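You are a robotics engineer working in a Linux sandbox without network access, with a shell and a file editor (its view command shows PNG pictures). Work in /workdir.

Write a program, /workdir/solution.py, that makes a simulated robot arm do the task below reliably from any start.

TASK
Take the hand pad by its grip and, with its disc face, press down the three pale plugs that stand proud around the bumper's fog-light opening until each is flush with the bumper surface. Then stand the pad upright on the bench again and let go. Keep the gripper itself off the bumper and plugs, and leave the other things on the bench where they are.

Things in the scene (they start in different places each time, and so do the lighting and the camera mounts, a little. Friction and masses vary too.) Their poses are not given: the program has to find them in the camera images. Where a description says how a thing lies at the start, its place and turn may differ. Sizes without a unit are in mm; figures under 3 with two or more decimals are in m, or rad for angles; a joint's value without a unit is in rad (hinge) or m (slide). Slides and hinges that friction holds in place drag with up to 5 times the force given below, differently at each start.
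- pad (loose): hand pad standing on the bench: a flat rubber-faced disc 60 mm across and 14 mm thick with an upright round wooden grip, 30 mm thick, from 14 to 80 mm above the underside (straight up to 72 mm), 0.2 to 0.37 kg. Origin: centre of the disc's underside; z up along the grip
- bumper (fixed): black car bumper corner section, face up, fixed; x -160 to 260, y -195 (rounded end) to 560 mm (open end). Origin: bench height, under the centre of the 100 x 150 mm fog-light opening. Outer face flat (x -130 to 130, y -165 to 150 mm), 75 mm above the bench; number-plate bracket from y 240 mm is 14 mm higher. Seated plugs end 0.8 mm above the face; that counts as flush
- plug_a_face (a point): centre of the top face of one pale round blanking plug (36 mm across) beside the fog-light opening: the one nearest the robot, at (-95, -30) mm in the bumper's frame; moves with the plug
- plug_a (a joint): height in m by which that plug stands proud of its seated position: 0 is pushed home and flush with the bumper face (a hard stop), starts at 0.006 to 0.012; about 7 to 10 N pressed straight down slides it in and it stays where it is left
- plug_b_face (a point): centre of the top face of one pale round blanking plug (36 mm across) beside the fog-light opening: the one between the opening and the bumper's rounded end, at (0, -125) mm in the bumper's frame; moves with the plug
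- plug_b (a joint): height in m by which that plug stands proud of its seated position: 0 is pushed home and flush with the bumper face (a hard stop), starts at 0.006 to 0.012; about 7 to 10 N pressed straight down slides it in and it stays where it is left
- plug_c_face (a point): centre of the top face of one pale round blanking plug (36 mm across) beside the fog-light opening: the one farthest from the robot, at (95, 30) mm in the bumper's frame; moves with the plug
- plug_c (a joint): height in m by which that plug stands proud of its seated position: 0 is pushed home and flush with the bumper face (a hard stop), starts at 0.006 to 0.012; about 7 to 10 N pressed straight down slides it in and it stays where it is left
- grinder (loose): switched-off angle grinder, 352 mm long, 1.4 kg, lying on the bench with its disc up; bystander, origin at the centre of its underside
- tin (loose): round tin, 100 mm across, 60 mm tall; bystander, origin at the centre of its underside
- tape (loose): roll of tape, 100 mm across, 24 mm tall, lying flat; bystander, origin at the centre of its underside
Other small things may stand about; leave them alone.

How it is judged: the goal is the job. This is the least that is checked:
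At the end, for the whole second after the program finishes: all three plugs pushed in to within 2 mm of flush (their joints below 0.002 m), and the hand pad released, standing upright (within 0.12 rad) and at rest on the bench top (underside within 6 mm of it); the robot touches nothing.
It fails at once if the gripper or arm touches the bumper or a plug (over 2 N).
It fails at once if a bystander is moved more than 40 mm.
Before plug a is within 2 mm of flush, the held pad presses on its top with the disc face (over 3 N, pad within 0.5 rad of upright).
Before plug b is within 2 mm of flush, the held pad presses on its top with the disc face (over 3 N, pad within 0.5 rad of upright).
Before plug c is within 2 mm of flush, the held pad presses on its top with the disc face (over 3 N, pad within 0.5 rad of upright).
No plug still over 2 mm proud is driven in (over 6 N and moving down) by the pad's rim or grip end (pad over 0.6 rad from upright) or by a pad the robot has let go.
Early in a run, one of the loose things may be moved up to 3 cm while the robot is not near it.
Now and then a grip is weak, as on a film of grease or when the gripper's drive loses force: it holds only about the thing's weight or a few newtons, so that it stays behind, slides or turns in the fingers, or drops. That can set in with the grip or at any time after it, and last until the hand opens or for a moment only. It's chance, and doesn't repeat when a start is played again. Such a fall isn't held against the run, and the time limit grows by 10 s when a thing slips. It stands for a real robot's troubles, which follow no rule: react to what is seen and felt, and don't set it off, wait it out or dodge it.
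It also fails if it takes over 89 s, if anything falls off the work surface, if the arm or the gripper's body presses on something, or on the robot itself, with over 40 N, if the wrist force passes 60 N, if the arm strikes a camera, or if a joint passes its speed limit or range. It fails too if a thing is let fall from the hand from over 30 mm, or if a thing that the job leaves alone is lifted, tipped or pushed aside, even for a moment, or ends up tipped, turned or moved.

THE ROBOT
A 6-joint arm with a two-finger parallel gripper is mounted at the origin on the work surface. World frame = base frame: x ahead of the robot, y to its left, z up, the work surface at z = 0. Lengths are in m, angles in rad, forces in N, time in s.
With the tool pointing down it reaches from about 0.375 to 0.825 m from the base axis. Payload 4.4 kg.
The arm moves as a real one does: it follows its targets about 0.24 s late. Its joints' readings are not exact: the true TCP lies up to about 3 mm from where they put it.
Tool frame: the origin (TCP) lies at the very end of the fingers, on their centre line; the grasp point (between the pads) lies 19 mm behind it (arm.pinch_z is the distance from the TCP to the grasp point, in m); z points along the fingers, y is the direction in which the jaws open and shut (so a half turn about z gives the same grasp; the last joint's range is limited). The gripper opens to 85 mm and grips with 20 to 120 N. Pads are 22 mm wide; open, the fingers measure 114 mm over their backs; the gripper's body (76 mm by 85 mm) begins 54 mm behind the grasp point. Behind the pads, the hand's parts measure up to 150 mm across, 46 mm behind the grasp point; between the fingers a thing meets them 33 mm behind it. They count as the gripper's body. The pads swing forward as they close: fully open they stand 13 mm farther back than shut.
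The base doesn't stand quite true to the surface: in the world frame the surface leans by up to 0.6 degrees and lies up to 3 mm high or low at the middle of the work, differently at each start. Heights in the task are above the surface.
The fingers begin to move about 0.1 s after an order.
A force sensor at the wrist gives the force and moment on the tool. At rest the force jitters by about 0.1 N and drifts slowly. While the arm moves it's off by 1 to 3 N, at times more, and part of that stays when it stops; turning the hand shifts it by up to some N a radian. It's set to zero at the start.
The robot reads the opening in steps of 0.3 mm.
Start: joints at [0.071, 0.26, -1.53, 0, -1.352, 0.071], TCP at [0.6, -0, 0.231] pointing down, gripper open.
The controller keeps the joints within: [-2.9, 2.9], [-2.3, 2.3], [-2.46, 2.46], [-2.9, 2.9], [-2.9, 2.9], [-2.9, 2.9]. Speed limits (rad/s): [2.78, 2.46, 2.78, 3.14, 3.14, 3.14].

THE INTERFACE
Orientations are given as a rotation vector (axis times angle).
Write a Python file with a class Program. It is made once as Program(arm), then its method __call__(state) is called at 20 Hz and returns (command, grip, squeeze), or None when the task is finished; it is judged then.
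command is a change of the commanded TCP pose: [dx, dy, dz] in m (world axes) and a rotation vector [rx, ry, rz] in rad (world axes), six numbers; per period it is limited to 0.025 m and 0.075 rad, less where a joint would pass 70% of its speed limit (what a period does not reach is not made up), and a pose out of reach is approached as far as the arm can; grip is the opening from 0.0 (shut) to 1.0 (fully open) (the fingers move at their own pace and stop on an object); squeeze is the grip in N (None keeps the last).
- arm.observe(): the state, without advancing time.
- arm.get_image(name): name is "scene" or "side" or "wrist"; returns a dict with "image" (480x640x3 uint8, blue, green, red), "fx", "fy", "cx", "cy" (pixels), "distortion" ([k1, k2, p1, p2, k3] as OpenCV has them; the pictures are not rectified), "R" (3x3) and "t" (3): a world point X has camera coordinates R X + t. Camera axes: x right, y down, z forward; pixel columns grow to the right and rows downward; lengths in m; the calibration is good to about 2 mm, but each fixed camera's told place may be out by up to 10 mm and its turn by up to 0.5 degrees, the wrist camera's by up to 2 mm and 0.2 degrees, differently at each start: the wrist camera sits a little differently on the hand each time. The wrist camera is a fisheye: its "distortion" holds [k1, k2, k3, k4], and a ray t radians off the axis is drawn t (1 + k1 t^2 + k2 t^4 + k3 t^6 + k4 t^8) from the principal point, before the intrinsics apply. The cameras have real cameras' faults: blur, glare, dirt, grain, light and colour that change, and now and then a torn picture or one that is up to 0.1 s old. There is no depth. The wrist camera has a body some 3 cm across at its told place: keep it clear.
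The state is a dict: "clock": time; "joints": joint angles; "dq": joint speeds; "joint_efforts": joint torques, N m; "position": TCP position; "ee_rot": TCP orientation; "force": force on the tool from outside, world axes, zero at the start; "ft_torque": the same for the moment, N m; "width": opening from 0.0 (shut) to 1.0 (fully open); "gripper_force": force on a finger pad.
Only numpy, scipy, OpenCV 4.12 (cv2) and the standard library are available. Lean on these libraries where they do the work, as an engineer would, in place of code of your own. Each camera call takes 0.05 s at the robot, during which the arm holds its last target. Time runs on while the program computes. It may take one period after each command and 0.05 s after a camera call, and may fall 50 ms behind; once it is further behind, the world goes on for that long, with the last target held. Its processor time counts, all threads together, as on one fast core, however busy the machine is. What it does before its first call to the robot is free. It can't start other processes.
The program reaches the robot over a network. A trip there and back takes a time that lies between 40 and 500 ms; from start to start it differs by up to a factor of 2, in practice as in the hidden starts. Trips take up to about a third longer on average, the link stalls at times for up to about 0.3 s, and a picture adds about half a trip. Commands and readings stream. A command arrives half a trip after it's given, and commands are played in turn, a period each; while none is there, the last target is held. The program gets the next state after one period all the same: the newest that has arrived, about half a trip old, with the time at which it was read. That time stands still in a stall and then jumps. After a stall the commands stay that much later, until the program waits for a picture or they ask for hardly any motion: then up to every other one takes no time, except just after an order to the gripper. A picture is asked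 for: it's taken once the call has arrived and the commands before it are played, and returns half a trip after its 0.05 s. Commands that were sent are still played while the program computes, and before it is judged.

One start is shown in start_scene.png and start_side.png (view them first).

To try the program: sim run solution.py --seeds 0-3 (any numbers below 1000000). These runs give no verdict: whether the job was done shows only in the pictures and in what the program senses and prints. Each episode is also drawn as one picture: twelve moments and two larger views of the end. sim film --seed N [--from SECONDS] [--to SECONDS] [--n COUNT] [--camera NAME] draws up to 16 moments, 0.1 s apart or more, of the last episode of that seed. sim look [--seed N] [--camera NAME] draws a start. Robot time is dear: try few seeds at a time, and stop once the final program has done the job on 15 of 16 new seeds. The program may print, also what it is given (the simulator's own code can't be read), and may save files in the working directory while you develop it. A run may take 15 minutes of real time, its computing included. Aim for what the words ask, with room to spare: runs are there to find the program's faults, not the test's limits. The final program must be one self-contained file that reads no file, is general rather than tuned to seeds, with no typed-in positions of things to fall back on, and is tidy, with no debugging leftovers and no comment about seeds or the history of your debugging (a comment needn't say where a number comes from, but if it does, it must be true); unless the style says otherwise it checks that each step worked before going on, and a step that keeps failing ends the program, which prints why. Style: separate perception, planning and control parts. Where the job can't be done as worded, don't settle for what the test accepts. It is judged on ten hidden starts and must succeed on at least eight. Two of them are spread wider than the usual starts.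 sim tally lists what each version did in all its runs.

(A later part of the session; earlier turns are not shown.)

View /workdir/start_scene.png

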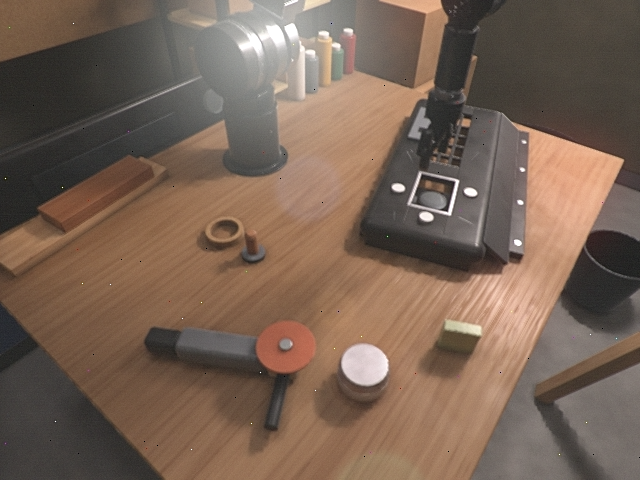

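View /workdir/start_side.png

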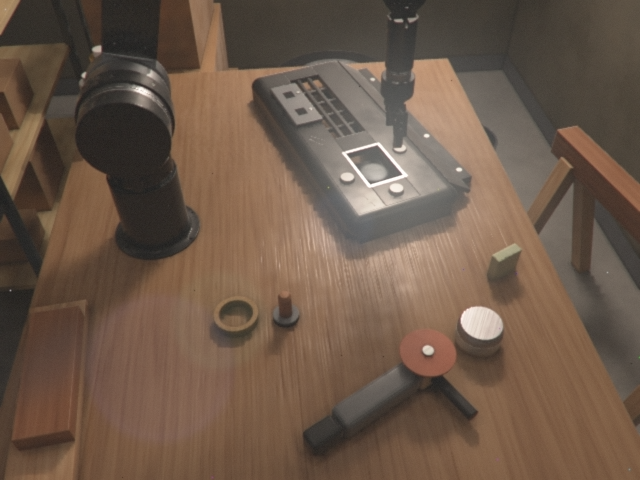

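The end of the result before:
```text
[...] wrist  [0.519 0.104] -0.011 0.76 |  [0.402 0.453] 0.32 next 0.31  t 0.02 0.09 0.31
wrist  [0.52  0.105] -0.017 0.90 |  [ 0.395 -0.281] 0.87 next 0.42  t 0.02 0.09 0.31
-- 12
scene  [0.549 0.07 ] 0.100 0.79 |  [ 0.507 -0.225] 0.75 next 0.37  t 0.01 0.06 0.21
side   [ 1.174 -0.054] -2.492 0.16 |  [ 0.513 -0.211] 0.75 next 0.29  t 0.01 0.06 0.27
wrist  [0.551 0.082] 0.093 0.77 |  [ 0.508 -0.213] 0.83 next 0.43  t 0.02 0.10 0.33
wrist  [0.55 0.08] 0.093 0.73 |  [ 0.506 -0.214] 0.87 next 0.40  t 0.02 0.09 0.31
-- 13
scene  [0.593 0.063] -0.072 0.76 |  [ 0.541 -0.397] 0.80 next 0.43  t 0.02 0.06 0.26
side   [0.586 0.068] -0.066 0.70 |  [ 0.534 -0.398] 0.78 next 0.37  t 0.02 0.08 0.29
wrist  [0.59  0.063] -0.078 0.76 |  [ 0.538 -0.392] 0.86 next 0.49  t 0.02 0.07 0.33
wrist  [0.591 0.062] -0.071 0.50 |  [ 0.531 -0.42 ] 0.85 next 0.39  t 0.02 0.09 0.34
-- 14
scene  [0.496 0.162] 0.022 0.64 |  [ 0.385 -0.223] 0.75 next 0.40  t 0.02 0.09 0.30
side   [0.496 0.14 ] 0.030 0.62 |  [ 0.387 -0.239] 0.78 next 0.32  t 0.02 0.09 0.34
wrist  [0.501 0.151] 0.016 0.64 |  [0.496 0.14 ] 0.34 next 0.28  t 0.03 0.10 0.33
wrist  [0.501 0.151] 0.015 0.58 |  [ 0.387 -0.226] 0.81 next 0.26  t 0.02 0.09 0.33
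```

```bash
cd /workdir; cat p0.py p1.py > probe3.py; cat >> probe3.py <<'E'
import pickle,time
np.set_printoptions(precision=4,suppress=True,linewidth=160)
class Program:
    def __init__(s,arm):
        s.arm=arm; s.g=s.run(); s.rec=[]; s.log=[]; s.tag=str(int(time.time()*1000)%10**8); s.w=1.0; s.ph=''; s.sq=120
    def __call__(s,st):
        s.st=st
        d=next(s.g,None)
        if d is None:
            pickle.dump((s.rec,s.log),open(f'data/press_{s.tag}.pkl','wb')); print(s.tag); return None
        s.p=s.p+d; s.log.append((s.ph,s.p.copy(),st))
        return np.r_[d,0,0,0],s.w,s.sq
    def snap(s,n):
        im=s.arm.get_image(n); s.rec.append((s.ph,n,im,s.arm.observe())); return View(im,n=='wrist')
    def wait(s,n):
        for k in range(n): yield np.zeros(3)
    def move(s,p,T,w=14):
        n=int(T*20); u=np.linspace(0,1,n+1); u=u*u*(3-2*u); d=np.array(p)-s.p
        for k in np.diff(u): yield d*k
        yield from s.wait(w)
    def run(s):
        s.p=np.array(s.st['position'])
        p=standing_pads(s.snap('side'),WORK_CENTRE,WORK_HALF,0.)[0]
        b=find_bumper(s.snap('wrist')); print(b)
        yield from s.move([*p.origin[:2],0.13],2.0)
        s.ph='pre'
        p=standing_pads(s.snap('wrist'),p.origin,0.06,0.)[0]; print(p)
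        s.w=0.75
        yield from s.move([*p.origin[:2],0.10],0.6,6)
        yield from s.move([*p.origin[:2],0.042],1.0)
        s.ph='down'; s.snap('wrist')
        s.w=0.; s.ph='close'; yield from s.wait(25)
        s.snap('wrist'); s.ph='lift'
        yield from s.move([*p.origin[:2],0.15],1.2); s.snap('wrist')
        for name,v in (('b',0.003),('a',0.003),('c',0.003)):
            xy=b.to_world(PLUGS[name]); s.ph='go'
            yield from s.move([*xy,0.15],2.0,0)
            yield from s.move([*xy,0.137],0.5,20)
            f0=s.st['force'][2]; s.ph=name
            while s.st['force'][2]-f0<38 and s.p[2]>0.09 and s.st['position'][2]>0.112: yield np.array([0,0,-v/20])
            yield from s.wait(20)
            s.snap('wrist')
            yield from s.move([*xy,0.15],1.0,0)
        s.ph='back'
        yield from s.move([*p.origin[:2],0.15],2.0,0)
        yield from s.move([*p.origin[:2],0.042],1.5)
        s.w=0.75; yield from s.wait(20)
        yield from s.move([*p.origin[:2],0.15],1.0)
E
sim run probe3.py --seeds 9,10 || sim run probe3.py --seeds 9-10; python3 -c "import matplotlib; print(matplotlib.__version__)"
```

```text
seed 9: stopped at 7.66 s: the force at the wrist passed 60 N (7.66 s, 0.19 s of it while the program computed)
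  peaks (forces smoothed over 0.04 s; joint_speed as a share of its limit): {'wrist_N': 60.6, 'joint_speed': 0.1}
  printed:
    Bumper(xy=array([0.5476, 0.0966]), yaw=np.float64(0.17278549935104023), score=np.float32(0.7649199))
    Pad(origin=array([ 0.5428, -0.1959,  0.    ]), axis=array([0., 0., 1.]), score=np.float64(0.860149123109684))
seed 10: stopped at 34.88 s: the force at the wrist passed 60 N (34.88 s, 0.24 s of it while the program computed)
  peaks (forces smoothed over 0.04 s; joint_speed as a share of its limit): {'wrist_N': 60.13, 'joint_speed': 0.18}
  printed:
    Bumper(xy=array([ 0.5369, -0.0144]), yaw=np.float64(0.06532978626877343), score=np.float32(0.7991234))
    Pad(origin=array([ 0.509, -0.397,  0.   ]), axis=array([0., 0., 1.]), score=np.float64(0.9001827749190544))
seed 9 drawn, picture: /workdir/pics/film_17_9.png
seed 10 drawn, picture: /workdir/pics/film_17_10.png
2 run
Traceback (most recent call last):
  File "<string>", line 1, in <module>
    import matplotlib; print(matplotlib.__version__)
    ^^^^^^^^^^^^^^^^^
ModuleNotFoundError: No module named 'matplotlib'
```

```bash
cd /workdir; sim film --seed 9 --from 5.5 --to 7.7 --n 8 --camera wrist
```

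View /workdir/pics/film_17_9.png

View /workdir/pics/film_17_10.png

```text
picture: /workdir/pics/part_0_9.png
```

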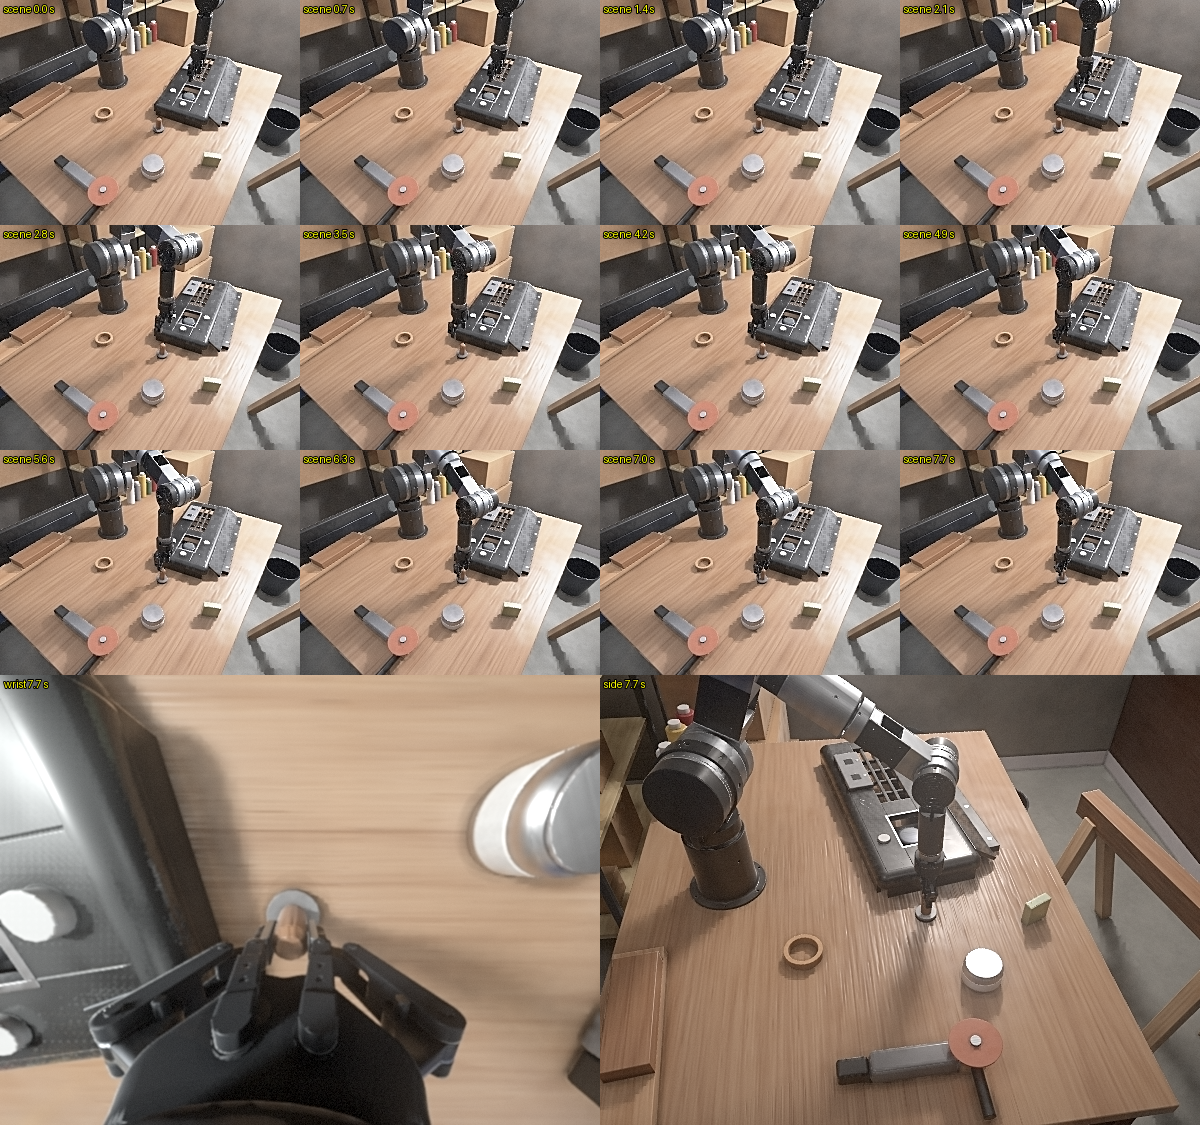

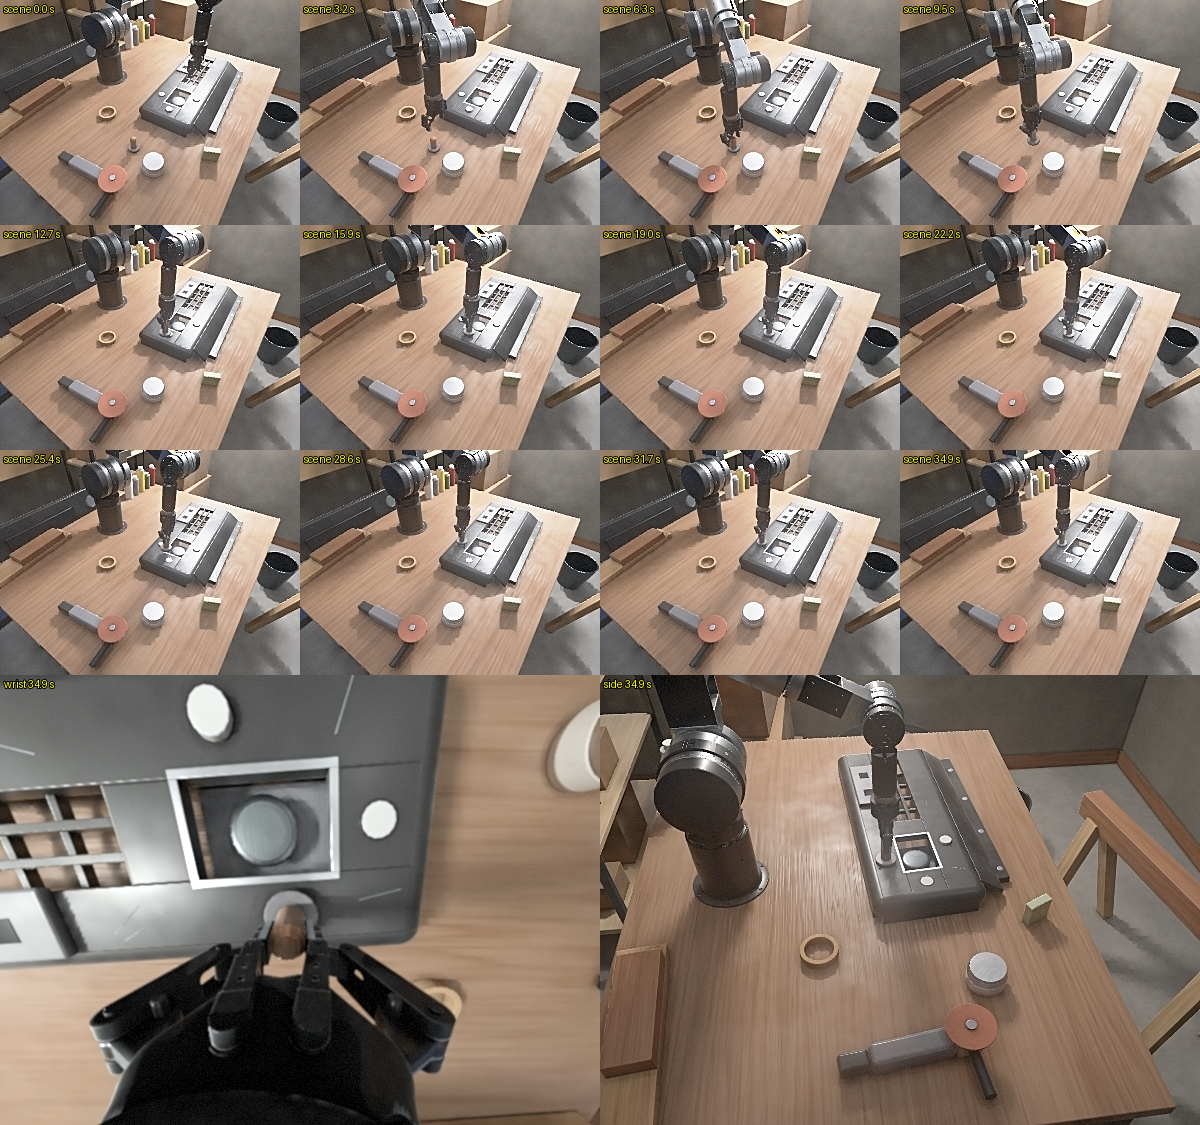

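```bash
cd /workdir; python3 - <<'E'
s=open('probe3.py').read()
s=s.replace("s.sq=120","s.sq=20; s.f=open(f'data/press_{s.tag}.pkl','wb'); print(s.tag)")
s=s.replace("            pickle.dump((s.rec,s.log),open(f'data/press_{s.tag}.pkl','wb')); print(s.tag); return None","            return None")
s=s.replace("s.log.append((s.ph,s.p.copy(),st))","pickle.dump((s.ph,s.p.copy(),st),s.f); s.f.flush()")
s=s.replace("s.rec.append((s.ph,n,im,s.arm.observe()))","pickle.dump((s.ph,n,im,s.arm.observe()),s.f)")
s=s.replace("yield from s.move([*p.origin[:2],0.15],1.2); s.snap('wrist')","yield from s.move([*p.origin[:2],0.052],0.5,10); s.sq=120; s.ph='tight'; yield from s.wait(15); s.ph='lift2'\n        yield from s.move([*p.origin[:2],0.15],1.2); s.snap('wrist')")
s=s.replace("(('b',0.003),('a',0.003),('c',0.003))","(('b',0.002),('a',0.002),('c',0.002))").replace("f0<38","f0<32").replace("0.137]","0.134]")
s=s.replace("yield from s.move([*p.origin[:2],0.042],1.5)","s.sq=20; yield from s.move([*p.origin[:2],0.048],1.5)")
open('probe3.py','w').write(s)
E
sim run probe3.py --seeds 10
cat > rd.py <<'E'
import pickle,numpy as np
def load(f):
    f=open(f,'rb'); o=[]
    while True:
        try:o.append(pickle.load(f))
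        except Exception: return o
E
python3 - <<'E'
from rd import *
import glob
np.set_printoptions(precision=1,suppress=True,linewidth=160)
L=[x for x in load(sorted(glob.glob('data/press_*'))[-1]) if len(x)==3]
for i,(ph,p,s) in enumerate(L):
    if (ph in('close','lift','tight') and i%2==0) or (ph in 'abc' and ph and i%4==0): print(ph,f"{s['clock']:.2f} cmd {p[2]*1e3:.2f} z {s['position'][2]*1e3:.2f}",(s['position']-p)[:2]*1e3,s['force'],s['ft_torque']*10,f"w {s['width']*85:.1f} g {s['gripper_force']:.0f}")
E
```

```text
seed 10: stopped at 68.52 s: the force at the wrist passed 60 N (68.52 s, 0.2 s of it while the program computed)
  peaks (forces smoothed over 0.04 s; joint_speed as a share of its limit): {'wrist_N': 73.62, 'joint_speed': 0.19}
  printed:
    14090268
    Bumper(xy=array([ 0.537 , -0.0144]), yaw=np.float64(0.06470478626877343), score=np.float32(0.7992276))
    Pad(origin=array([ 0.5092, -0.397 ,  0.    ]), axis=array([0., 0., 1.]), score=np.float64(0.898984749789867))
seed 10 drawn, picture: /workdir/pics/film_18_10.png
1 run
close 6.46 cmd 42.00 z 43.58 [ 0.4 -0. ] [-0.3  0.1  0.3] [-0.  -0.1 -0.1] w 63.7 g 0
close 6.90 cmd 42.00 z 43.23 [ 0.6 -0.1] [-0.3  0.   0.3] [-0.1  0.1 -0. ] w 63.7 g 0
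close 7.00 cmd 42.00 z 42.70 [ 0.4 -0. ] [-0.2  0.1 -0. ] [ 0.1 -0.1 -0. ] w 63.7 g 0
close 7.08 cmd 42.00 z 42.37 [0.3 0.1] [-0.  -0.  -0.2] [ 0.  -0.  -0.1] w 63.7 g 0
close 7.20 cmd 42.00 z 42.22 [0.2 0.1] [-0.1 -0.2 -0.2] [0.1 0.  0.1] w 49.4 g 0
close 7.29 cmd 42.00 z 42.22 [0.2 0.1] [-0.1 -0.2 -0.1] [ 0.1  0.  -0.1] w 35.7 g 0
close 7.39 cmd 42.00 z 42.28 [0.2 0. ] [1.6 1.5 9.2] [ 3.9 -3.6  0.1] w 29.2 g 20
close 7.50 cmd 42.00 z 42.28 [0.2 0. ] [1.8 1.7 9.5] [ 4.2 -3.9  0. ] w 29.2 g 20
close 7.60 cmd 42.00 z 42.26 [0.2 0. ] [1.8 1.7 9.4] [ 4.2 -3.9 -0. ] w 29.2 g 20
close 7.68 cmd 42.00 z 42.28 [0.2 0. ] [1.8 1.7 9.4] [ 4.2 -3.8 -0. ] w 29.2 g 20
close 7.79 cmd 42.00 z 42.27 [0.2 0. ] [1.8 1.7 9.3] [ 4.2 -3.9  0. ] w 29.2 g 20
close 7.91 cmd 42.00 z 42.28 [0.2 0. ] [1.8 1.7 9.4] [ 4.1 -3.8  0. ] w 29.2 g 20
close 8.00 cmd 42.00 z 42.28 [0.2 0. ] [1.8 1.7 9.4] [ 4.2 -3.8 -0. ] w 29.2 g 20
lift 8.46 cmd 43.04 z 42.21 [0.2 0.1] [-0.2  0.8  0.3] [ 2.5  0.1 -0.1] w 29.2 g 20
lift 8.54 cmd 45.52 z 42.21 [0.2 0.1] [-0.3  0.8  0.3] [ 2.5  0.1 -0.1] w 29.2 g 20
lift 8.67 cmd 48.48 z 42.21 [0.2 0.1] [-0.3  0.8  0.4] [ 2.6  0.1 -0.1] w 29.2 g 20
lift 8.72 cmd 50.96 z 42.20 [0.2 0.1] [-0.3  0.8  0.4] [ 2.4  0.  -0.2] w 29.2 g 20
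lift 8.86 cmd 52.00 z 42.20 [0.2 0.1] [-0.3  0.8  0.3] [ 2.6  0.1 -0.1] w 29.2 g 20
lift 8.95 cmd 52.00 z 42.20 [0.2 0.1] [-0.3  0.8  0.3] [ 2.5  0.1 -0.1] w 29.2 g 20
lift 9.05 cmd 52.00 z 42.21 [0.1 0.1] [ 0.5  0.3 -0.8] [ 1.6 -0.9 -0.2] w 29.2 g 20
lift 9.14 cmd 52.00 z 43.28 [-1.2  1. ] [ 0.  -0.1 -1.7] [-0.2 -0.3 -0.1] w 29.2 g 20
lift 9.26 cmd 52.00 z 46.82 [-1.4  1.1] [-0.3 -0.4 -1.9] [ 0.6  0.  -0. ] w 29.2 g 20
lift 9.37 cmd 52.00 z 50.13 [-1.   0.8] [-0.1  0.4 -1.8] [1.8 0.2 0.1] w 29.2 g 20
tight 9.47 cmd 52.00 z 51.54 [-0.8  0.7] [-0.1  0.4 -1.7] [ 1.6 -0.2 -0. ] w 28.9 g 20
tight 9.54 cmd 52.00 z 51.64 [-0.8  0.7] [ 0.5 -0.3 -1. ] [-0.3 -1.5  0. ] w 28.9 g 20
tight 9.65 cmd 52.00 z 51.65 [-1.   0.9] [ 0.4  0.7 -0. ] [ 1.6 -1.1 -0. ] w 27.9 g 53
tight 9.77 cmd 52.00 z 51.68 [-1.   0.8] [-0.3  0.1 -2.3] [ 0.8 -0.   0. ] w 27.9 g 53
tight 9.87 cmd 52.00 z 52.22 [-0.4  0.4] [-0.6  0.1 -3.5] [ 0.2 -0.1 -0.1] w 27.9 g 53
tight 9.96 cmd 52.00 z 52.76 [0.2 0. ] [-0.4 -0.1 -3.3] [ 0.  -0.1 -0.1] w 27.9 g 53
tight 10.07 cmd 52.00 z 53.03 [ 0.5 -0.2] [-0.5  0.  -3.4] [-0.   0.  -0.1] w 27.9 g 53
b 16.04 cmd 133.70 z 134.13 [0.3 0. ] [-0.2 -0.4 -0.1] [ 0.1 -0.1  0. ] w 0.0 g 0
b 16.24 cmd 133.30 z 134.13 [0.3 0. ] [-0.2 -0.3 -0.1] [ 0.1 -0.1  0.1] w 0.0 g 0
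b 16.43 cmd 132.90 z 134.13 [0.4 0. ] [-0.1 -0.2 -0.1] [ 0.2 -0.   0. ] w 0.0 g 0
b 16.62 cmd 132.50 z 133.37 [-0.3  0.1] [-0.2 -0.2 -0.1] [0.1 0.  0.2] w 0.0 g 0
b 16.83 cmd 132.10 z 133.32 [-0.1  0.1] [-0.2 -0.1  0.2] [-0.   0.1  0.1] w 0.0 g 0
b 17.01 cmd 131.70 z 133.31 [0.2 0. ] [-0.2 -0.2  0.2] [-0.   0.1 -0. ] w 0.0 g 0
b 17.22 cmd 131.30 z 133.32 [ 0.4 -0. ] [-0.3 -0.1  0.2] [ 0.  -0.2 -0. ] w 0.0 g 0
b 17.44 cmd 130.90 z 133.31 [ 0.7 -0.1] [-0.2 -0.3  0.1] [ 0.2 -0.1  0. ] w 0.0 g 0
b 17.63 cmd 130.50 z 133.31 [ 1.  -0.1] [-0.4 -0.2 -0.1] [ 0.  -0.  -0.1] w 0.0 g 0
b 17.83 cmd 130.10 z 133.31 [ 1.3 -0.2] [-0.1 -0.1  0. ] [ 0.1 -0.1 -0. ] w 0.0 g 0
b 18.03 cmd 129.70 z 131.16 [-0.   0.1] [-0.3 -0.1 -0.1] [-0.  -0.1 -0.1] w 0.0 g 0
b 18.23 cmd 129.30 z 130.39 [-0.1  0.1] [-0.3 -0.2 -0.2] [-0.1  0.  -0.1] w 0.0 g 0
b 18.41 cmd 128.90 z 130.40 [0.2 0. ] [-0.2  0.  -0. ] [-0.1 -0.2 -0. ] w 0.0 g 0
b 18.63 cmd 128.50 z 130.39 [ 0.5 -0. ] [-0.4 -0.1 -0.3] [ 0.1 -0.  -0. ] w 0.0 g 0
b 18.80 cmd 128.10 z 130.21 [ 0.6 -0. ] [-0.4 -0.4 -0.3] [ 0.  -0.1 -0.1] w 0.0 g 0
b 19.04 cmd 127.70 z 129.25 [ 0.6 -0. ] [-0.6 -0.2 -0. ] [ 0.  -0.  -0.1] w 0.0 g 0
b 19.24 cmd 127.30 z 128.67 [0.2 0. ] [-0.4 -0.1  0.2] [-0.   0.  -0.1] w 0.0 g 0
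b 19.43 cmd 126.90 z 128.28 [-0.   0.1] [-0.4  0.   0.3] [-0.1 -0.  -0. ] w 0.0 g 0
b 19.61 cmd 126.50 z 128.30 [0.2 0. ] [-0.4 -0.1  0.1] [ 0.1 -0.  -0. ] w 0.0 g 0
b 19.84 cmd 126.10 z 127.43 [0.2 0. ] [-0.5 -0.   0.3] [-0.   0.  -0.2] w 0.0 g 0
b 20.02 cmd 125.70 z 127.13 [0.3 0. ] [-0.6 -0.3  0. ] [ 0.1 -0.1 -0.1] w 0.0 g 0
b 20.21 cmd 125.30 z 127.13 [ 0.6 -0. ] [-0.4 -0.2  0.3] [-0.1 -0.   0.1] w 0.0 g 0
b 20.42 cmd 124.90 z 127.14 [ 0.9 -0.1] [-0.4 -0.1  0.2] [ 0.  -0.1 -0. ] w 0.0 g 0
b 20.63 cmd 124.50 z 125.95 [-0.   0.1] [-0.4 -0.2  0.1] [ 0.1 -0.  -0.1] w 0.0 g 0
b 20.82 cmd 124.10 z 125.15 [-0.1  0.1] [-0.4 -0.3 -0. ] [ 0.  -0.1 -0.1] w 0.0 g 0
b 21.03 cmd 123.70 z 125.06 [0.2 0. ] [-0.2 -0.2  0.1] [ 0.  -0.1 -0. ] w 0.0 g 0
b 21.23 cmd 123.30 z 125.05 [ 0.4 -0. ] [-0.4 -0.3  0.1] [ 0.1 -0.  -0. ] w 0.0 g 0
b 21.43 cmd 122.90 z 125.05 [ 0.7 -0.1] [-0.2 -0.2 -0.2] [ 0.  -0.1 -0.1] w 0.0 g 0
b 21.61 cmd 122.50 z 124.48 [ 0.7 -0.4] [-0.4 -0.   0.1] [-0.1 -0.  -0. ] w 0.0 g 0
b 21.83 cmd 122.10 z 123.23 [-0.1 -0.3] [-0.2 -0.3 -0.2] [ 0.1  0.  -0. ] w 0.0 g 0
b 22.04 cmd 121.70 z 123.06 [-0.1 -0.3] [-0.2 -0.3 -0. ] [ 0.1 -0.1 -0. ] w 0.0 g 0
b 22.24 cmd 121.30 z 123.06 [ 0.2 -0.4] [-0.2 -0.3  0. ] [ 0.1 -0.   0. ] w 0.0 g 0
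b 22.43 cmd 120.90 z 122.73 [ 0.3 -0.4] [ 0.  -0.1  0. ] [ 0.  -0.   0.1] w 0.0 g 0
b 22.63 cmd 120.50 z 121.93 [ 0.3 -0.4] [-0.1 -0.3 -0. ] [ 0.1 -0.  -0. ] w 0.0 g 0
b 22.84 cmd 120.10 z 121.89 [ 0.6 -0.4] [-0.3 -0.2 -0.1] [ 0.1 -0.1 -0. ] w 0.0 g 0
b 23.03 cmd 119.70 z 121.87 [ 0.8 -0.5] [-0.2 -0.1  0.4] [ 0.1 -0.2 -0. ] w 0.0 g 0
b 23.23 cmd 119.30 z 120.99 [-0.  -0.3] [-0.2 -0.1 -0. ] [ 0.   0.1 -0. ] w 0.0 g 0
b 23.43 cmd 118.90 z 120.12 [-0.1 -0.3] [-0.3 -0.3  0. ] [ 0.  -0.1 -0. ] w 0.0 g 0
b 23.63 cmd 118.50 z 119.84 [ 0.1 -0.3] [-0.2 -0.2  0.1] [-0.  -0.1  0.1] w 0.0 g 0
b 23.83 cmd 118.10 z 119.75 [0.4 0.1] [-0.1 -0.1 -0.2] [ 0.  -0.1 -0. ] w 0.0 g 0
b 24.04 cmd 117.70 z 119.76 [0.7 0. ] [-0.2 -0.3  0.1] [0.1 0.  0.1] w 0.0 g 0
b 24.21 cmd 117.30 z 119.37 [0.8 0. ] [-0.2 -0.  -0.1] [ 0.  -0.1 -0. ] w 0.0 g 0
b 24.43 cmd 116.90 z 118.29 [0.4 0.1] [-0.1 -0.   0.2] [-0.1  0.  -0. ] w 0.0 g 0
b 24.62 cmd 116.50 z 117.68 [-0.1  0.2] [-0.1 -0.2  0.2] [ 0.1 -0.  -0.1] w 0.0 g 0
b 24.81 cmd 116.10 z 117.67 [0.1 0.1] [-0.2  0.   0.2] [-0.1 -0.1 -0.1] w 0.0 g 0
b 25.02 cmd 115.70 z 117.59 [0.4 0.1] [-0.2 -0.   0.3] [-0.1  0.   0. ] w 0.0 g 0
b 25.24 cmd 115.30 z 116.62 [0.3 0.1] [-0.1 -0.  -0.2] [ 0.1 -0.  -0. ] w 0.0 g 0
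b 25.43 cmd 114.90 z 116.52 [0.5 0.1] [-0.2 -0.  -0.1] [ 0.  -0.1 -0.1] w 0.0 g 0
b 25.63 cmd 114.50 z 116.52 [0.8 0. ] [ 0.  -0.1 -0.1] [ 0.   0.  -0.1] w 0.0 g 0
b 25.84 cmd 114.10 z 115.81 [0.2 0.1] [-0.1  0.1  0. ] [ 0.   0.  -0.2] w 0.0 g 0
b 26.03 cmd 113.70 z 114.83 [-0.1  0.2] [-0.2  0.2  0.1] [0. 0. 0.] w 0.0 g 0
b 26.23 cmd 113.30 z 114.47 [0.  0.1] [-0.  -0.  -0.1] [ 0.  -0.   0.1] w 0.0 g 0
b 26.43 cmd 112.90 z 114.45 [0.3 0.1] [-0.  -0.2 -0.1] [ 0. -0.  0.] w 0.0 g 0
b 26.64 cmd 112.50 z 114.45 [0.5 0. ] [ 0.1 -0.  -0.1] [ 0.  -0.   0.1] w 0.0 g 0
b 26.82 cmd 112.10 z 114.09 [0.7 0. ] [-0.1 -0.  -0.1] [ 0.  0. -0.] w 0.0 g 0
b 27.03 cmd 111.70 z 113.29 [0.6 0. ] [-0.4 -0.2 -0.1] [ 0.  -0.2 -0. ] w 0.0 g 0
b 27.23 cmd 111.30 z 112.50 [-0.1  0.2] [-0.1  0.1  0. ] [ 0.   0.1 -0.1] w 0.0 g 0
b 27.43 cmd 110.90 z 112.38 [0.  0.1] [-0.2 -0.  -0. ] [-0.  -0.1 -0.1] w 0.0 g 0
b 27.61 cmd 110.50 z 112.37 [0.3 0.1] [-0.2  0.   0.1] [-0.  -0.1  0. ] w 0.0 g 0
b 27.82 cmd 110.40 z 111.40 [0.2 0.1] [ 0.  -0.1  0.3] [0.  0.1 0. ] w 0.0 g 0
b 28.04 cmd 110.40 z 111.19 [0.4 0.1] [-0.  -0.2  0.1] [ 0.  -0.1  0. ] w 0.0 g 0
b 28.22 cmd 110.40 z 111.18 [0.5 0.1] [ 0.  -0.2  0.3] [-0.1  0.1  0.1] w 0.0 g 0
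b 28.44 cmd 110.40 z 111.19 [0.6 0. ] [ 0.1 -0.1  0.2] [-0.2  0.1  0.1] w 0.0 g 0
b 28.64 cmd 110.40 z 111.19 [0.6 0. ] [ 0.1 -0.   0.2] [-0.   0.  -0.1] w 0.0 g 0
b 29.15 cmd 112.81 z 110.43 [-0.4  0.2] [-0.1 -0.1  0. ] [ 0. -0. -0.] w 0.0 g 0
b 29.38 cmd 121.56 z 110.43 [-0.4  0.2] [-0.1 -0.1 -0. ] [ 0.1  0.  -0. ] w 0.0 g 0
b 29.59 cmd 133.16 z 110.43 [-0.4  0.2] [-0.1 -0.2 -0. ] [ 0.1 -0.1 -0.1] w 0.0 g 0
b 29.79 cmd 143.81 z 110.50 [-1.6  0.4] [-0.3 -0.  -0.5] [ 0.1 -0.3  0.1] w 0.0 g 0
b 30.00 cmd 149.71 z 119.72 [-3.9  0.8] [-0.5 -0.5  0.1] [0.1 0.  0.1] w 0.0 g 0
a 33.58 cmd 133.90 z 134.31 [ 0.3 -0.3] [-0.7 -0.1  0.1] [ 0.  -0.1 -0.2] w 0.0 g 0
a 33.79 cmd 133.50 z 134.32 [ 0.4 -0.3] [-0.6 -0.1 -0. ] [ 0.1 -0.1 -0.2] w 0.0 g 0
a 34.00 cmd 133.10 z 133.97 [-0.  -0.3] [-0.4 -0.2  0.2] [-0.1 -0.1 -0. ] w 0.0 g 0
a 34.19 cmd 132.70 z 133.55 [-0.4 -0.3] [-0.4 -0.2  0.4] [-0.  -0.  -0.1] w 0.0 g 0
a 34.40 cmd 132.30 z 133.47 [-0.1  0.2] [-0.2 -0.3  0.4] [-0.   0.1 -0.1] w 0.0 g 0
a 34.59 cmd 131.90 z 133.47 [0.2 0.1] [-0.3 -0.5  0.1] [ 0.2 -0.1  0.1] w 0.0 g 0
a 34.76 cmd 131.50 z 133.46 [0.5 0.1] [-0.1 -0.3  0.1] [-0.   0.1  0.1] w 0.0 g 0
a 35.00 cmd 131.10 z 133.46 [0.9 0.1] [-0.2 -0.2  0.3] [-0.1 -0.  -0. ] w 0.0 g 0
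a 35.20 cmd 130.70 z 133.46 [1.2 0.1] [-0.4 -0.4  0.3] [0. 0. 0.] w 0.0 g 0
a 35.39 cmd 130.30 z 132.60 [0.4 0.1] [-0.5 -0.1  0.2] [-0.1  0.1 -0.2] w 0.0 g 0
a 35.59 cmd 129.90 z 131.98 [0.4 0.1] [-0.1 -0.4  0.3] [-0.1  0.1  0. ] w 0.0 g 0
a 35.78 cmd 129.50 z 130.92 [0.2 0.1] [ 0.  -0.1 -0.1] [-0.  -0.1  0. ] w 0.0 g 0
a 35.99 cmd 129.10 z 130.72 [0.4 0.1] [-0.2 -0.1  0.3] [-0. -0.  0.] w 0.0 g 0
a 36.18 cmd 128.70 z 130.72 [0.7 0.1] [-0.1  0.   0.5] [-0.1  0.1 -0.1] w 0.0 g 0
a 36.40 cmd 128.30 z 130.16 [0.6 0.1] [-0.  -0.1  0.2] [-0.1 -0.  -0.1] w 0.0 g 0
a 36.60 cmd 127.90 z 128.85 [-0.2  0.2] [-0.5 -0.3  0.2] [-0.  -0.1 -0.1] w 0.0 g 0
a 36.79 cmd 127.50 z 128.80 [0.  0.1] [-0.3 -0.3  0.2] [-0.1 -0.  -0.1] w 0.0 g 0
a 37.00 cmd 127.10 z 128.81 [0.4 0.1] [-0.3 -0.5  0.5] [-0.1  0.1  0.1] w 0.0 g 0
a 37.18 cmd 126.70 z 128.70 [0.6 0.1] [-0.3 -0.3  0.5] [-0.1  0.1 -0.1] w 0.0 g 0
a 37.38 cmd 126.30 z 127.94 [0.6 0.1] [-0.2  0.2  0.4] [-0.  -0.  -0.2] w 0.0 g 0
a 37.60 cmd 125.90 z 127.27 [0.2 0.2] [-0.3 -0.  -0.1] [ 0.1  0.1 -0.1] w 0.0 g 0
a 37.79 cmd 125.50 z 126.89 [-0.   0.1] [-0.5  0.3  0. ] [-0.1  0.  -0.2] w 0.0 g 0
a 38.00 cmd 125.10 z 126.78 [0.3 0.1] [-0.3  0.2 -0.2] [ 0.  -0.1 -0.2] w 0.0 g 0
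a 38.19 cmd 124.70 z 126.06 [0.2 0.1] [-0.4 -0.1 -0.2] [ 0.  -0.2 -0.1] w 0.0 g 0
a 38.39 cmd 124.30 z 125.90 [0.5 0.1] [-0.3 -0.  -0.1] [ 0.  -0.1 -0. ] w 0.0 g 0
a 38.59 cmd 123.90 z 125.90 [0.8 0.1] [-0.5 -0.1 -0.2] [ 0.  -0.1 -0.2] w 0.0 g 0
a 38.79 cmd 123.50 z 125.14 [0.2 0.1] [-0.3 -0.2 -0.1] [ 0.2  0.  -0. ] w 0.0 g 0
a 38.98 cmd 123.10 z 124.21 [-0.2  0.1] [-0.1  0.2 -0.1] [-0.1 -0.  -0.1] w 0.0 g 0
a 39.18 cmd 122.70 z 124.01 [0.1 0.1] [-0.4 -0.   0.2] [-0.  0. -0.] w 0.0 g 0
a 39.38 cmd 122.30 z 124.00 [0.4 0.1] [-0.4  0.2  0.1] [-0.1  0.1 -0.2] w 0.0 g 0
a 39.58 cmd 121.90 z 123.99 [0.7 0.1] [-0.2  0.2  0.2] [-0.  -0.1 -0.1] w 0.0 g 0
a 39.78 cmd 121.50 z 123.31 [ 0.7 -0.3] [-0.3 -0.  -0.2] [ 0.  -0.1 -0.1] w 0.0 g 0
a 39.99 cmd 121.10 z 122.31 [-0.1 -0.3] [-0.5 -0.  -0.1] [ 0.  -0.1 -0.1] w 0.0 g 0
a 40.19 cmd 120.70 z 122.18 [ 0.  -0.3] [-0.1 -0.1 -0.1] [ 0.1 -0.  -0.1] w 0.0 g 0
a 40.39 cmd 120.30 z 122.14 [ 0.4 -0.3] [-0.  -0.3 -0. ] [ 0.1 -0.   0.1] w 0.0 g 0
a 40.58 cmd 119.90 z 121.43 [ 0.3 -0.3] [ 0.  -0.1  0.1] [-0.   0.   0.1] w 0.0 g 0
a 40.77 cmd 119.50 z 121.20 [ 0.5 -0.3] [-0.5 -0.1  0.4] [ 0. -0.  0.] w 0.0 g 0
a 40.97 cmd 119.10 z 121.19 [ 0.8 -0.3] [-0.3 -0.1 -0. ] [-0.  -0.1 -0.1] w 0.0 g 0
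a 41.19 cmd 118.70 z 120.31 [ 0.  -0.3] [-0.5 -0.4 -0. ] [ 0.1  0.  -0. ] w 0.0 g 0
a 41.38 cmd 118.30 z 119.53 [-0.1 -0.3] [-0.5 -0.5 -0.2] [ 0.2 -0.1 -0. ] w 0.0 g 0
a 41.58 cmd 117.90 z 119.28 [ 0.1 -0.3] [-0.2 -0.4 -0. ] [ 0.1 -0.   0. ] w 0.0 g 0
a 41.79 cmd 117.50 z 119.28 [ 0.4 -0.3] [-0.2 -0.3 -0.2] [ 0. -0. -0.] w 0.0 g 0
a 41.97 cmd 117.10 z 119.29 [ 0.7 -0.3] [-0.3 -0.2 -0.1] [ 0.1 -0.1 -0. ] w 0.0 g 0
a 42.19 cmd 116.70 z 118.51 [ 0.7 -0.3] [-0.2 -0.3 -0.3] [ 0.1 -0.   0.1] w 0.0 g 0
a 42.36 cmd 116.30 z 117.58 [-0.1 -0.3] [-0.1 -0.6 -0.2] [0.2 0.1 0.1] w 0.0 g 0
a 42.59 cmd 115.90 z 117.39 [ 0.1 -0.3] [ 0.1 -0.8  0. ] [-0.2  0.1  0.1] w 0.0 g 0
a 42.80 cmd 115.50 z 117.23 [0.3 0.2] [-0.2 -0.3 -0. ] [ 0.1 -0.1 -0.1] w 0.0 g 0
a 42.98 cmd 115.10 z 116.55 [0.3 0.2] [-0.3 -0.1  0.2] [ 0.1 -0.   0. ] w 0.0 g 0
a 43.19 cmd 114.70 z 116.33 [0.5 0.2] [-0.2 -0.3  0.1] [-0.1 -0.1 -0. ] w 0.0 g 0
a 43.38 cmd 114.30 z 116.34 [0.8 0.2] [-0.1 -0.4  0.1] [-0.  -0.1  0.1] w 0.0 g 0
a 43.58 cmd 113.90 z 115.48 [0.1 0.2] [-0.3 -0.4  0.4] [0.1 0.1 0.1] w 0.0 g 0
a 43.78 cmd 113.50 z 114.60 [-0.2  0.2] [ 0.2 -0.4 -0. ] [0.1 0.1 0.2] w 0.0 g 0
a 44.00 cmd 113.10 z 114.46 [0.1 0.2] [ 0.2 -0.3 -0.2] [ 0.1 -0.   0.1] w 0.0 g 0
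a 44.19 cmd 112.70 z 114.45 [0.4 0.1] [ 0.1 -0.4  0.2] [ 0.  -0.   0.1] w 0.0 g 0
a 44.40 cmd 112.30 z 114.25 [0.7 0.1] [-0.1 -0.4 -0.1] [ 0.1 -0.   0. ] w 0.0 g 0
a 44.58 cmd 111.90 z 113.57 [0.6 0.2] [-0.2 -0.3 -0.1] [ 0.1 -0.1 -0. ] w 0.0 g 0
a 44.78 cmd 111.50 z 112.75 [-0.1  0.2] [-0.  -0.2  0.2] [-0.1  0.   0. ] w 0.0 g 0
a 44.99 cmd 111.10 z 112.54 [0.  0.2] [ 0.  -0.2 -0.1] [-0.  -0.   0.1] w 0.0 g 0
a 45.20 cmd 110.70 z 112.31 [0.2 0.1] [-0.1  0.1 -0.1] [-0.  -0.  -0.2] w 0.0 g 0
a 45.38 cmd 110.50 z 111.66 [0.2 0.2] [-0.2 -0.1  0.1] [-0.  0.  0.] w 0.0 g 0
a 45.57 cmd 110.50 z 111.53 [0.4 0.1] [ 0.1 -0.1  0.1] [-0.  -0.   0.1] w 0.0 g 0
a 45.78 cmd 110.50 z 111.53 [0.7 0.2] [-0.2  0.  -0.1] [ 0.1 -0.1 -0. ] w 0.0 g 0
a 45.99 cmd 110.50 z 111.54 [0.8 0.1] [-0.3 -0.2 -0.1] [ 0.  -0.  -0.1] w 0.0 g 0
a 46.18 cmd 110.50 z 110.87 [-0.1  0.2] [ 0.  -0.3 -0.1] [ 0.   0.1 -0.1] w 0.0 g 0
a 46.76 cmd 111.61 z 110.13 [-0.6  0.2] [ 0.  -0.2 -0.1] [ 0.  -0.1  0. ] w 0.0 g 0
a 46.98 cmd 119.03 z 110.15 [-0.6  0.2] [-0.1 -0.1 -0.1] [ 0.  -0.1  0.1] w 0.0 g 0
a 47.16 cmd 130.25 z 110.14 [-0.6  0.2] [ 0.1 -0.2 -0.1] [ 0.  -0.1  0.1] w 0.0 g 0
a 47.37 cmd 141.47 z 110.65 [-2.6 -0.2] [-0.1  0.3 -0.2] [-0.   0.1 -0.1] w 0.0 g 0
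a 47.56 cmd 148.89 z 119.91 [-3.9 -0.2] [ 0.3 -0.2 -0.2] [0.  0.  0.1] w 0.0 g 0
c 51.38 cmd 133.60 z 134.66 [ 0.6 -0.1] [-0.4 -0.6  0. ] [-0.  -0.  -0.1] w 0.0 g 0
c 51.58 cmd 133.20 z 134.60 [0.5 0.2] [-0.1 -0.1  0.2] [-0.  -0.  -0.1] w 0.0 g 0
c 51.77 cmd 132.80 z 133.74 [-0.3  0.1] [-0.3 -0.3  0.1] [-0.   0.1  0. ] w 0.0 g 0
c 51.98 cmd 132.40 z 133.73 [-0.1  0.2] [-0.3 -0.3  0.3] [ 0.1  0.1 -0.1] w 0.0 g 0
c 52.18 cmd 132.00 z 133.73 [0.2 0.2] [ 0.1 -0.2  0.3] [-0.  -0.   0.1] w 0.0 g 0
c 52.38 cmd 131.60 z 133.73 [0.5 0.2] [ 0.1 -0.3  0.2] [-0.   0.1  0.1] w 0.0 g 0
c 52.58 cmd 131.20 z 133.73 [0.7 0.2] [-0.  -0.5  0.2] [-0.  -0.   0.1] w 0.0 g 0
c 52.77 cmd 130.80 z 133.19 [0.8 0.2] [-0.2  0.1  0.2] [-0.1  0.   0. ] w 0.0 g 0
c 52.98 cmd 130.40 z 132.06 [0.7 0.2] [ 0.2 -0.1  0.2] [-0.  -0.1  0. ] w 0.0 g 0
c 53.18 cmd 130.00 z 131.09 [-0.2  0.1] [0.1 0.1 0.1] [0.  0.1 0. ] w 0.0 g 0
c 53.35 cmd 129.60 z 131.07 [0.  0.2] [ 0.1 -0.   0.2] [-0.1  0.   0.1] w 0.0 g 0
c 53.58 cmd 129.20 z 131.07 [0.3 0.2] [-0.2  0.3  0.3] [-0.2  0.  -0.1] w 0.0 g 0
c 53.76 cmd 128.80 z 130.40 [0.3 0.2] [-0.2  0.2 -0.1] [ 0.  -0.  -0.1] w 0.0 g 0
c 53.98 cmd 128.40 z 129.84 [0.4 0.2] [-0.3  0.1 -0.1] [ 0.  -0.1 -0. ] w 0.0 g 0
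c 54.18 cmd 128.00 z 129.83 [0.7 0.2] [-0.  -0.  -0.1] [0.  0.1 0. ] w 0.0 g 0
c 54.38 cmd 127.60 z 129.03 [-0.   0.2] [-0.4  0.1 -0. ] [ 0.  -0.1 -0.1] w 0.0 g 0
c 54.58 cmd 127.20 z 128.88 [0.1 0.2] [-0.4 -0.2  0.1] [ 0.1 -0.  -0.1] w 0.0 g 0
c 54.77 cmd 126.80 z 128.05 [0.  0.2] [-0.5  0.1 -0. ] [ 0.  -0.1 -0.2] w 0.0 g 0
c 54.98 cmd 126.40 z 127.65 [0.2 0.2] [-0.3  0.1  0.3] [-0.  -0.1 -0.1] w 0.0 g 0
c 55.18 cmd 126.00 z 127.65 [0.4 0.2] [-0.3 -0.3  0. ] [ 0.   0.  -0.1] w 0.0 g 0
c 55.34 cmd 125.60 z 127.64 [0.6 0.2] [-0.3 -0.1  0.1] [-0.1  0.  -0. ] w 0.0 g 0
c 55.58 cmd 125.20 z 127.50 [0.8 0.2] [-0.1 -0.4  0.1] [ 0.  -0.1  0.1] w 0.0 g 0
c 55.76 cmd 124.80 z 125.96 [-0.1 -0.3] [-0.6 -0.2  0.1] [-0.1 -0.1 -0.2] w 0.0 g 0
c 55.98 cmd 124.40 z 125.51 [ 0.  -0.3] [-0.2 -0.1  0.4] [-0.1  0.1 -0. ] w 0.0 g 0
c 56.18 cmd 124.00 z 125.51 [ 0.3 -0.3] [-0.2 -0.2  0.5] [-0.1  0.1 -0. ] w 0.0 g 0
c 56.38 cmd 123.60 z 125.52 [ 0.5 -0.2] [-0.  -0.2  0.1] [ 0. -0. -0.] w 0.0 g 0
c 56.58 cmd 123.20 z 125.50 [ 0.8 -0.2] [0.1 0.  0.2] [ 0.   0.  -0.1] w 0.0 g 0
c 56.76 cmd 122.80 z 124.63 [ 0.7 -0.2] [-0.3 -0.2  0.1] [ 0. -0. -0.] w 0.0 g 0
c 56.97 cmd 122.40 z 123.48 [-0.1 -0.3] [-0.4 -0.2 -0.1] [ 0.  -0.1 -0.1] w 0.0 g 0
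c 57.17 cmd 122.00 z 123.34 [ 0.  -0.3] [-0.2 -0.1  0.1] [ 0.1 -0.   0.1] w 0.0 g 0
c 57.36 cmd 121.60 z 123.33 [ 0.3 -0.3] [-0.3 -0.2 -0.1] [ 0.1  0.  -0. ] w 0.0 g 0
c 57.58 cmd 121.20 z 123.19 [ 0.5 -0.2] [-0.1 -0.2  0.2] [ 0.1 -0.   0. ] w 0.0 g 0
c 57.78 cmd 120.80 z 122.22 [ 0.4 -0.2] [-0.2 -0.  -0. ] [-0.1  0.  -0. ] w 0.0 g 0
c 57.94 cmd 120.40 z 122.11 [ 0.6 -0.2] [-0.3 -0.1  0. ] [ 0.  -0.  -0.1] w 0.0 g 0
c 58.17 cmd 120.00 z 121.94 [ 0.7 -0.2] [-0.1  0.1  0.1] [-0.1  0.  -0. ] w 0.0 g 0
c 58.38 cmd 119.60 z 121.14 [-0.  -0.3] [ 0.2 -0.1 -0. ] [0.  0.1 0. ] w 0.0 g 0
c 58.58 cmd 119.20 z 120.86 [ 0.2 -0.3] [ 0.1 -0.1 -0.1] [0.1 0.1 0.1] w 0.0 g 0
c 58.77 cmd 118.80 z 119.94 [ 0.1 -0.3] [-0.   0.  -0.1] [ 0.2 -0.1 -0.1] w 0.0 g 0
c 58.98 cmd 118.40 z 119.89 [ 0.3 -0.2] [-0.1 -0.1  0.1] [-0.1  0.   0.2] w 0.0 g 0
c 59.17 cmd 118.00 z 119.82 [0.5 0.2] [-0.1 -0.2 -0.3] [ 0.2 -0.1  0.1] w 0.0 g 0
c 59.37 cmd 117.60 z 119.80 [0.8 0.2] [-0.3 -0.1 -0.2] [ 0.1  0.  -0.1] w 0.0 g 0
c 59.57 cmd 117.20 z 119.17 [0.6 0.2] [0.1 0.1 0. ] [-0.  0.  0.] w 0.0 g 0
c 59.77 cmd 116.80 z 117.58 [-0.3  0.1] [-0.1 -0.5 -0.1] [ 0.1 -0.1  0.2] w 0.0 g 0
c 59.98 cmd 116.40 z 117.57 [-0.1  0.2] [-0.2 -0.5  0.1] [ 0.1 -0.1  0.1] w 0.0 g 0
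c 60.17 cmd 116.00 z 117.57 [0.2 0.2] [-0.2 -0.5  0.2] [0.1 0.1 0.2] w 0.0 g 0
c 60.37 cmd 115.60 z 117.56 [0.4 0.2] [-0.  -0.4  0.1] [ 0.1 -0.1  0.1] w 0.0 g 0
c 60.58 cmd 115.20 z 116.84 [0.4 0.2] [-0.3 -0.2 -0. ] [0.1 0.  0. ] w 0.0 g 0
c 60.78 cmd 114.80 z 116.30 [0.5 0.2] [-0.1 -0.2 -0. ] [-0.1  0.   0.1] w 0.0 g 0
c 60.94 cmd 114.40 z 116.31 [0.7 0.2] [-0.1  0.  -0. ] [ 0.   0.1 -0.2] w 0.0 g 0
c 61.17 cmd 114.00 z 115.37 [-0.1  0.2] [ 0.2 -0.1 -0. ] [0.1 0.1 0.1] w 0.0 g 0
c 61.35 cmd 113.60 z 115.37 [0.1 0.2] [ 0.2 -0.2  0. ] [0.  0.1 0.2] w 0.0 g 0
c 61.58 cmd 113.20 z 114.41 [0.1 0.2] [-0.1 -0.3  0. ] [-0.  0.  0.] w 0.0 g 0
c 61.78 cmd 112.80 z 114.09 [0.2 0.2] [-0.1 -0.4 -0.2] [ 0.2 -0.   0.1] w 0.0 g 0
c 61.97 cmd 112.40 z 114.11 [0.5 0.2] [-0.1 -0.6 -0.1] [0.2 0.  0.1] w 0.0 g 0
c 62.16 cmd 112.00 z 114.12 [0.7 0.2] [-0.2 -0.3  0. ] [0.1 0.  0.1] w 0.0 g 0
c 62.36 cmd 111.60 z 113.96 [0.9 0.2] [-0.3 -0.2  0.1] [ 0.  -0.1 -0. ] w 0.0 g 0
c 62.55 cmd 111.20 z 112.08 [-0.3  0.1] [-0.3  0.1  0.1] [-0. -0.  0.] w 0.0 g 0
c 62.78 cmd 111.20 z 111.85 [-0.1  0.2] [-0.  -0.1  0.1] [-0.1 -0.   0. ] w 0.0 g 0
c 62.98 cmd 111.20 z 111.88 [ 0.2 -0.1] [ 0.2 -0.3  0. ] [-0.1 -0.   0.1] w 0.0 g 0
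c 63.17 cmd 111.20 z 111.92 [ 0.3 -0.2] [ 0.  -0.1  0. ] [0.1 0.  0. ] w 0.0 g 0
c 63.38 cmd 111.20 z 111.93 [ 0.3 -0.2] [ 0.  -0.  -0.1] [ 0.1 -0.  -0.1] w 0.0 g 0
c 63.57 cmd 111.20 z 111.92 [ 0.3 -0.2] [ 0.1  0.  -0.1] [-0. -0. -0.] w 0.0 g 0
c 64.11 cmd 115.24 z 111.93 [ 0.3 -0.2] [ 0.   0.1 -0. ] [ 0.1  0.  -0. ] w 0.0 g 0
c 64.30 cmd 124.86 z 111.25 [ 0.1 -0.3] [-0.2  0.  -0.1] [ 0.  -0.  -0.1] w 0.0 g 0
c 64.54 cmd 136.34 z 111.21 [ 0.1 -0.3] [-0.3  0.   0.2] [-0.1 -0.  -0.1] w 0.0 g 0
c 64.72 cmd 145.96 z 113.98 [-4.1 -0.7] [-0.3 -0.6 -0.9] [0.1 0.1 0.1] w 0.0 g 0
c 64.92 cmd 150.00 z 130.98 [-0.4 -0.3] [0.2 0.2 0.3] [-0.1  0.  -0.1] w 0.0 g 0
```

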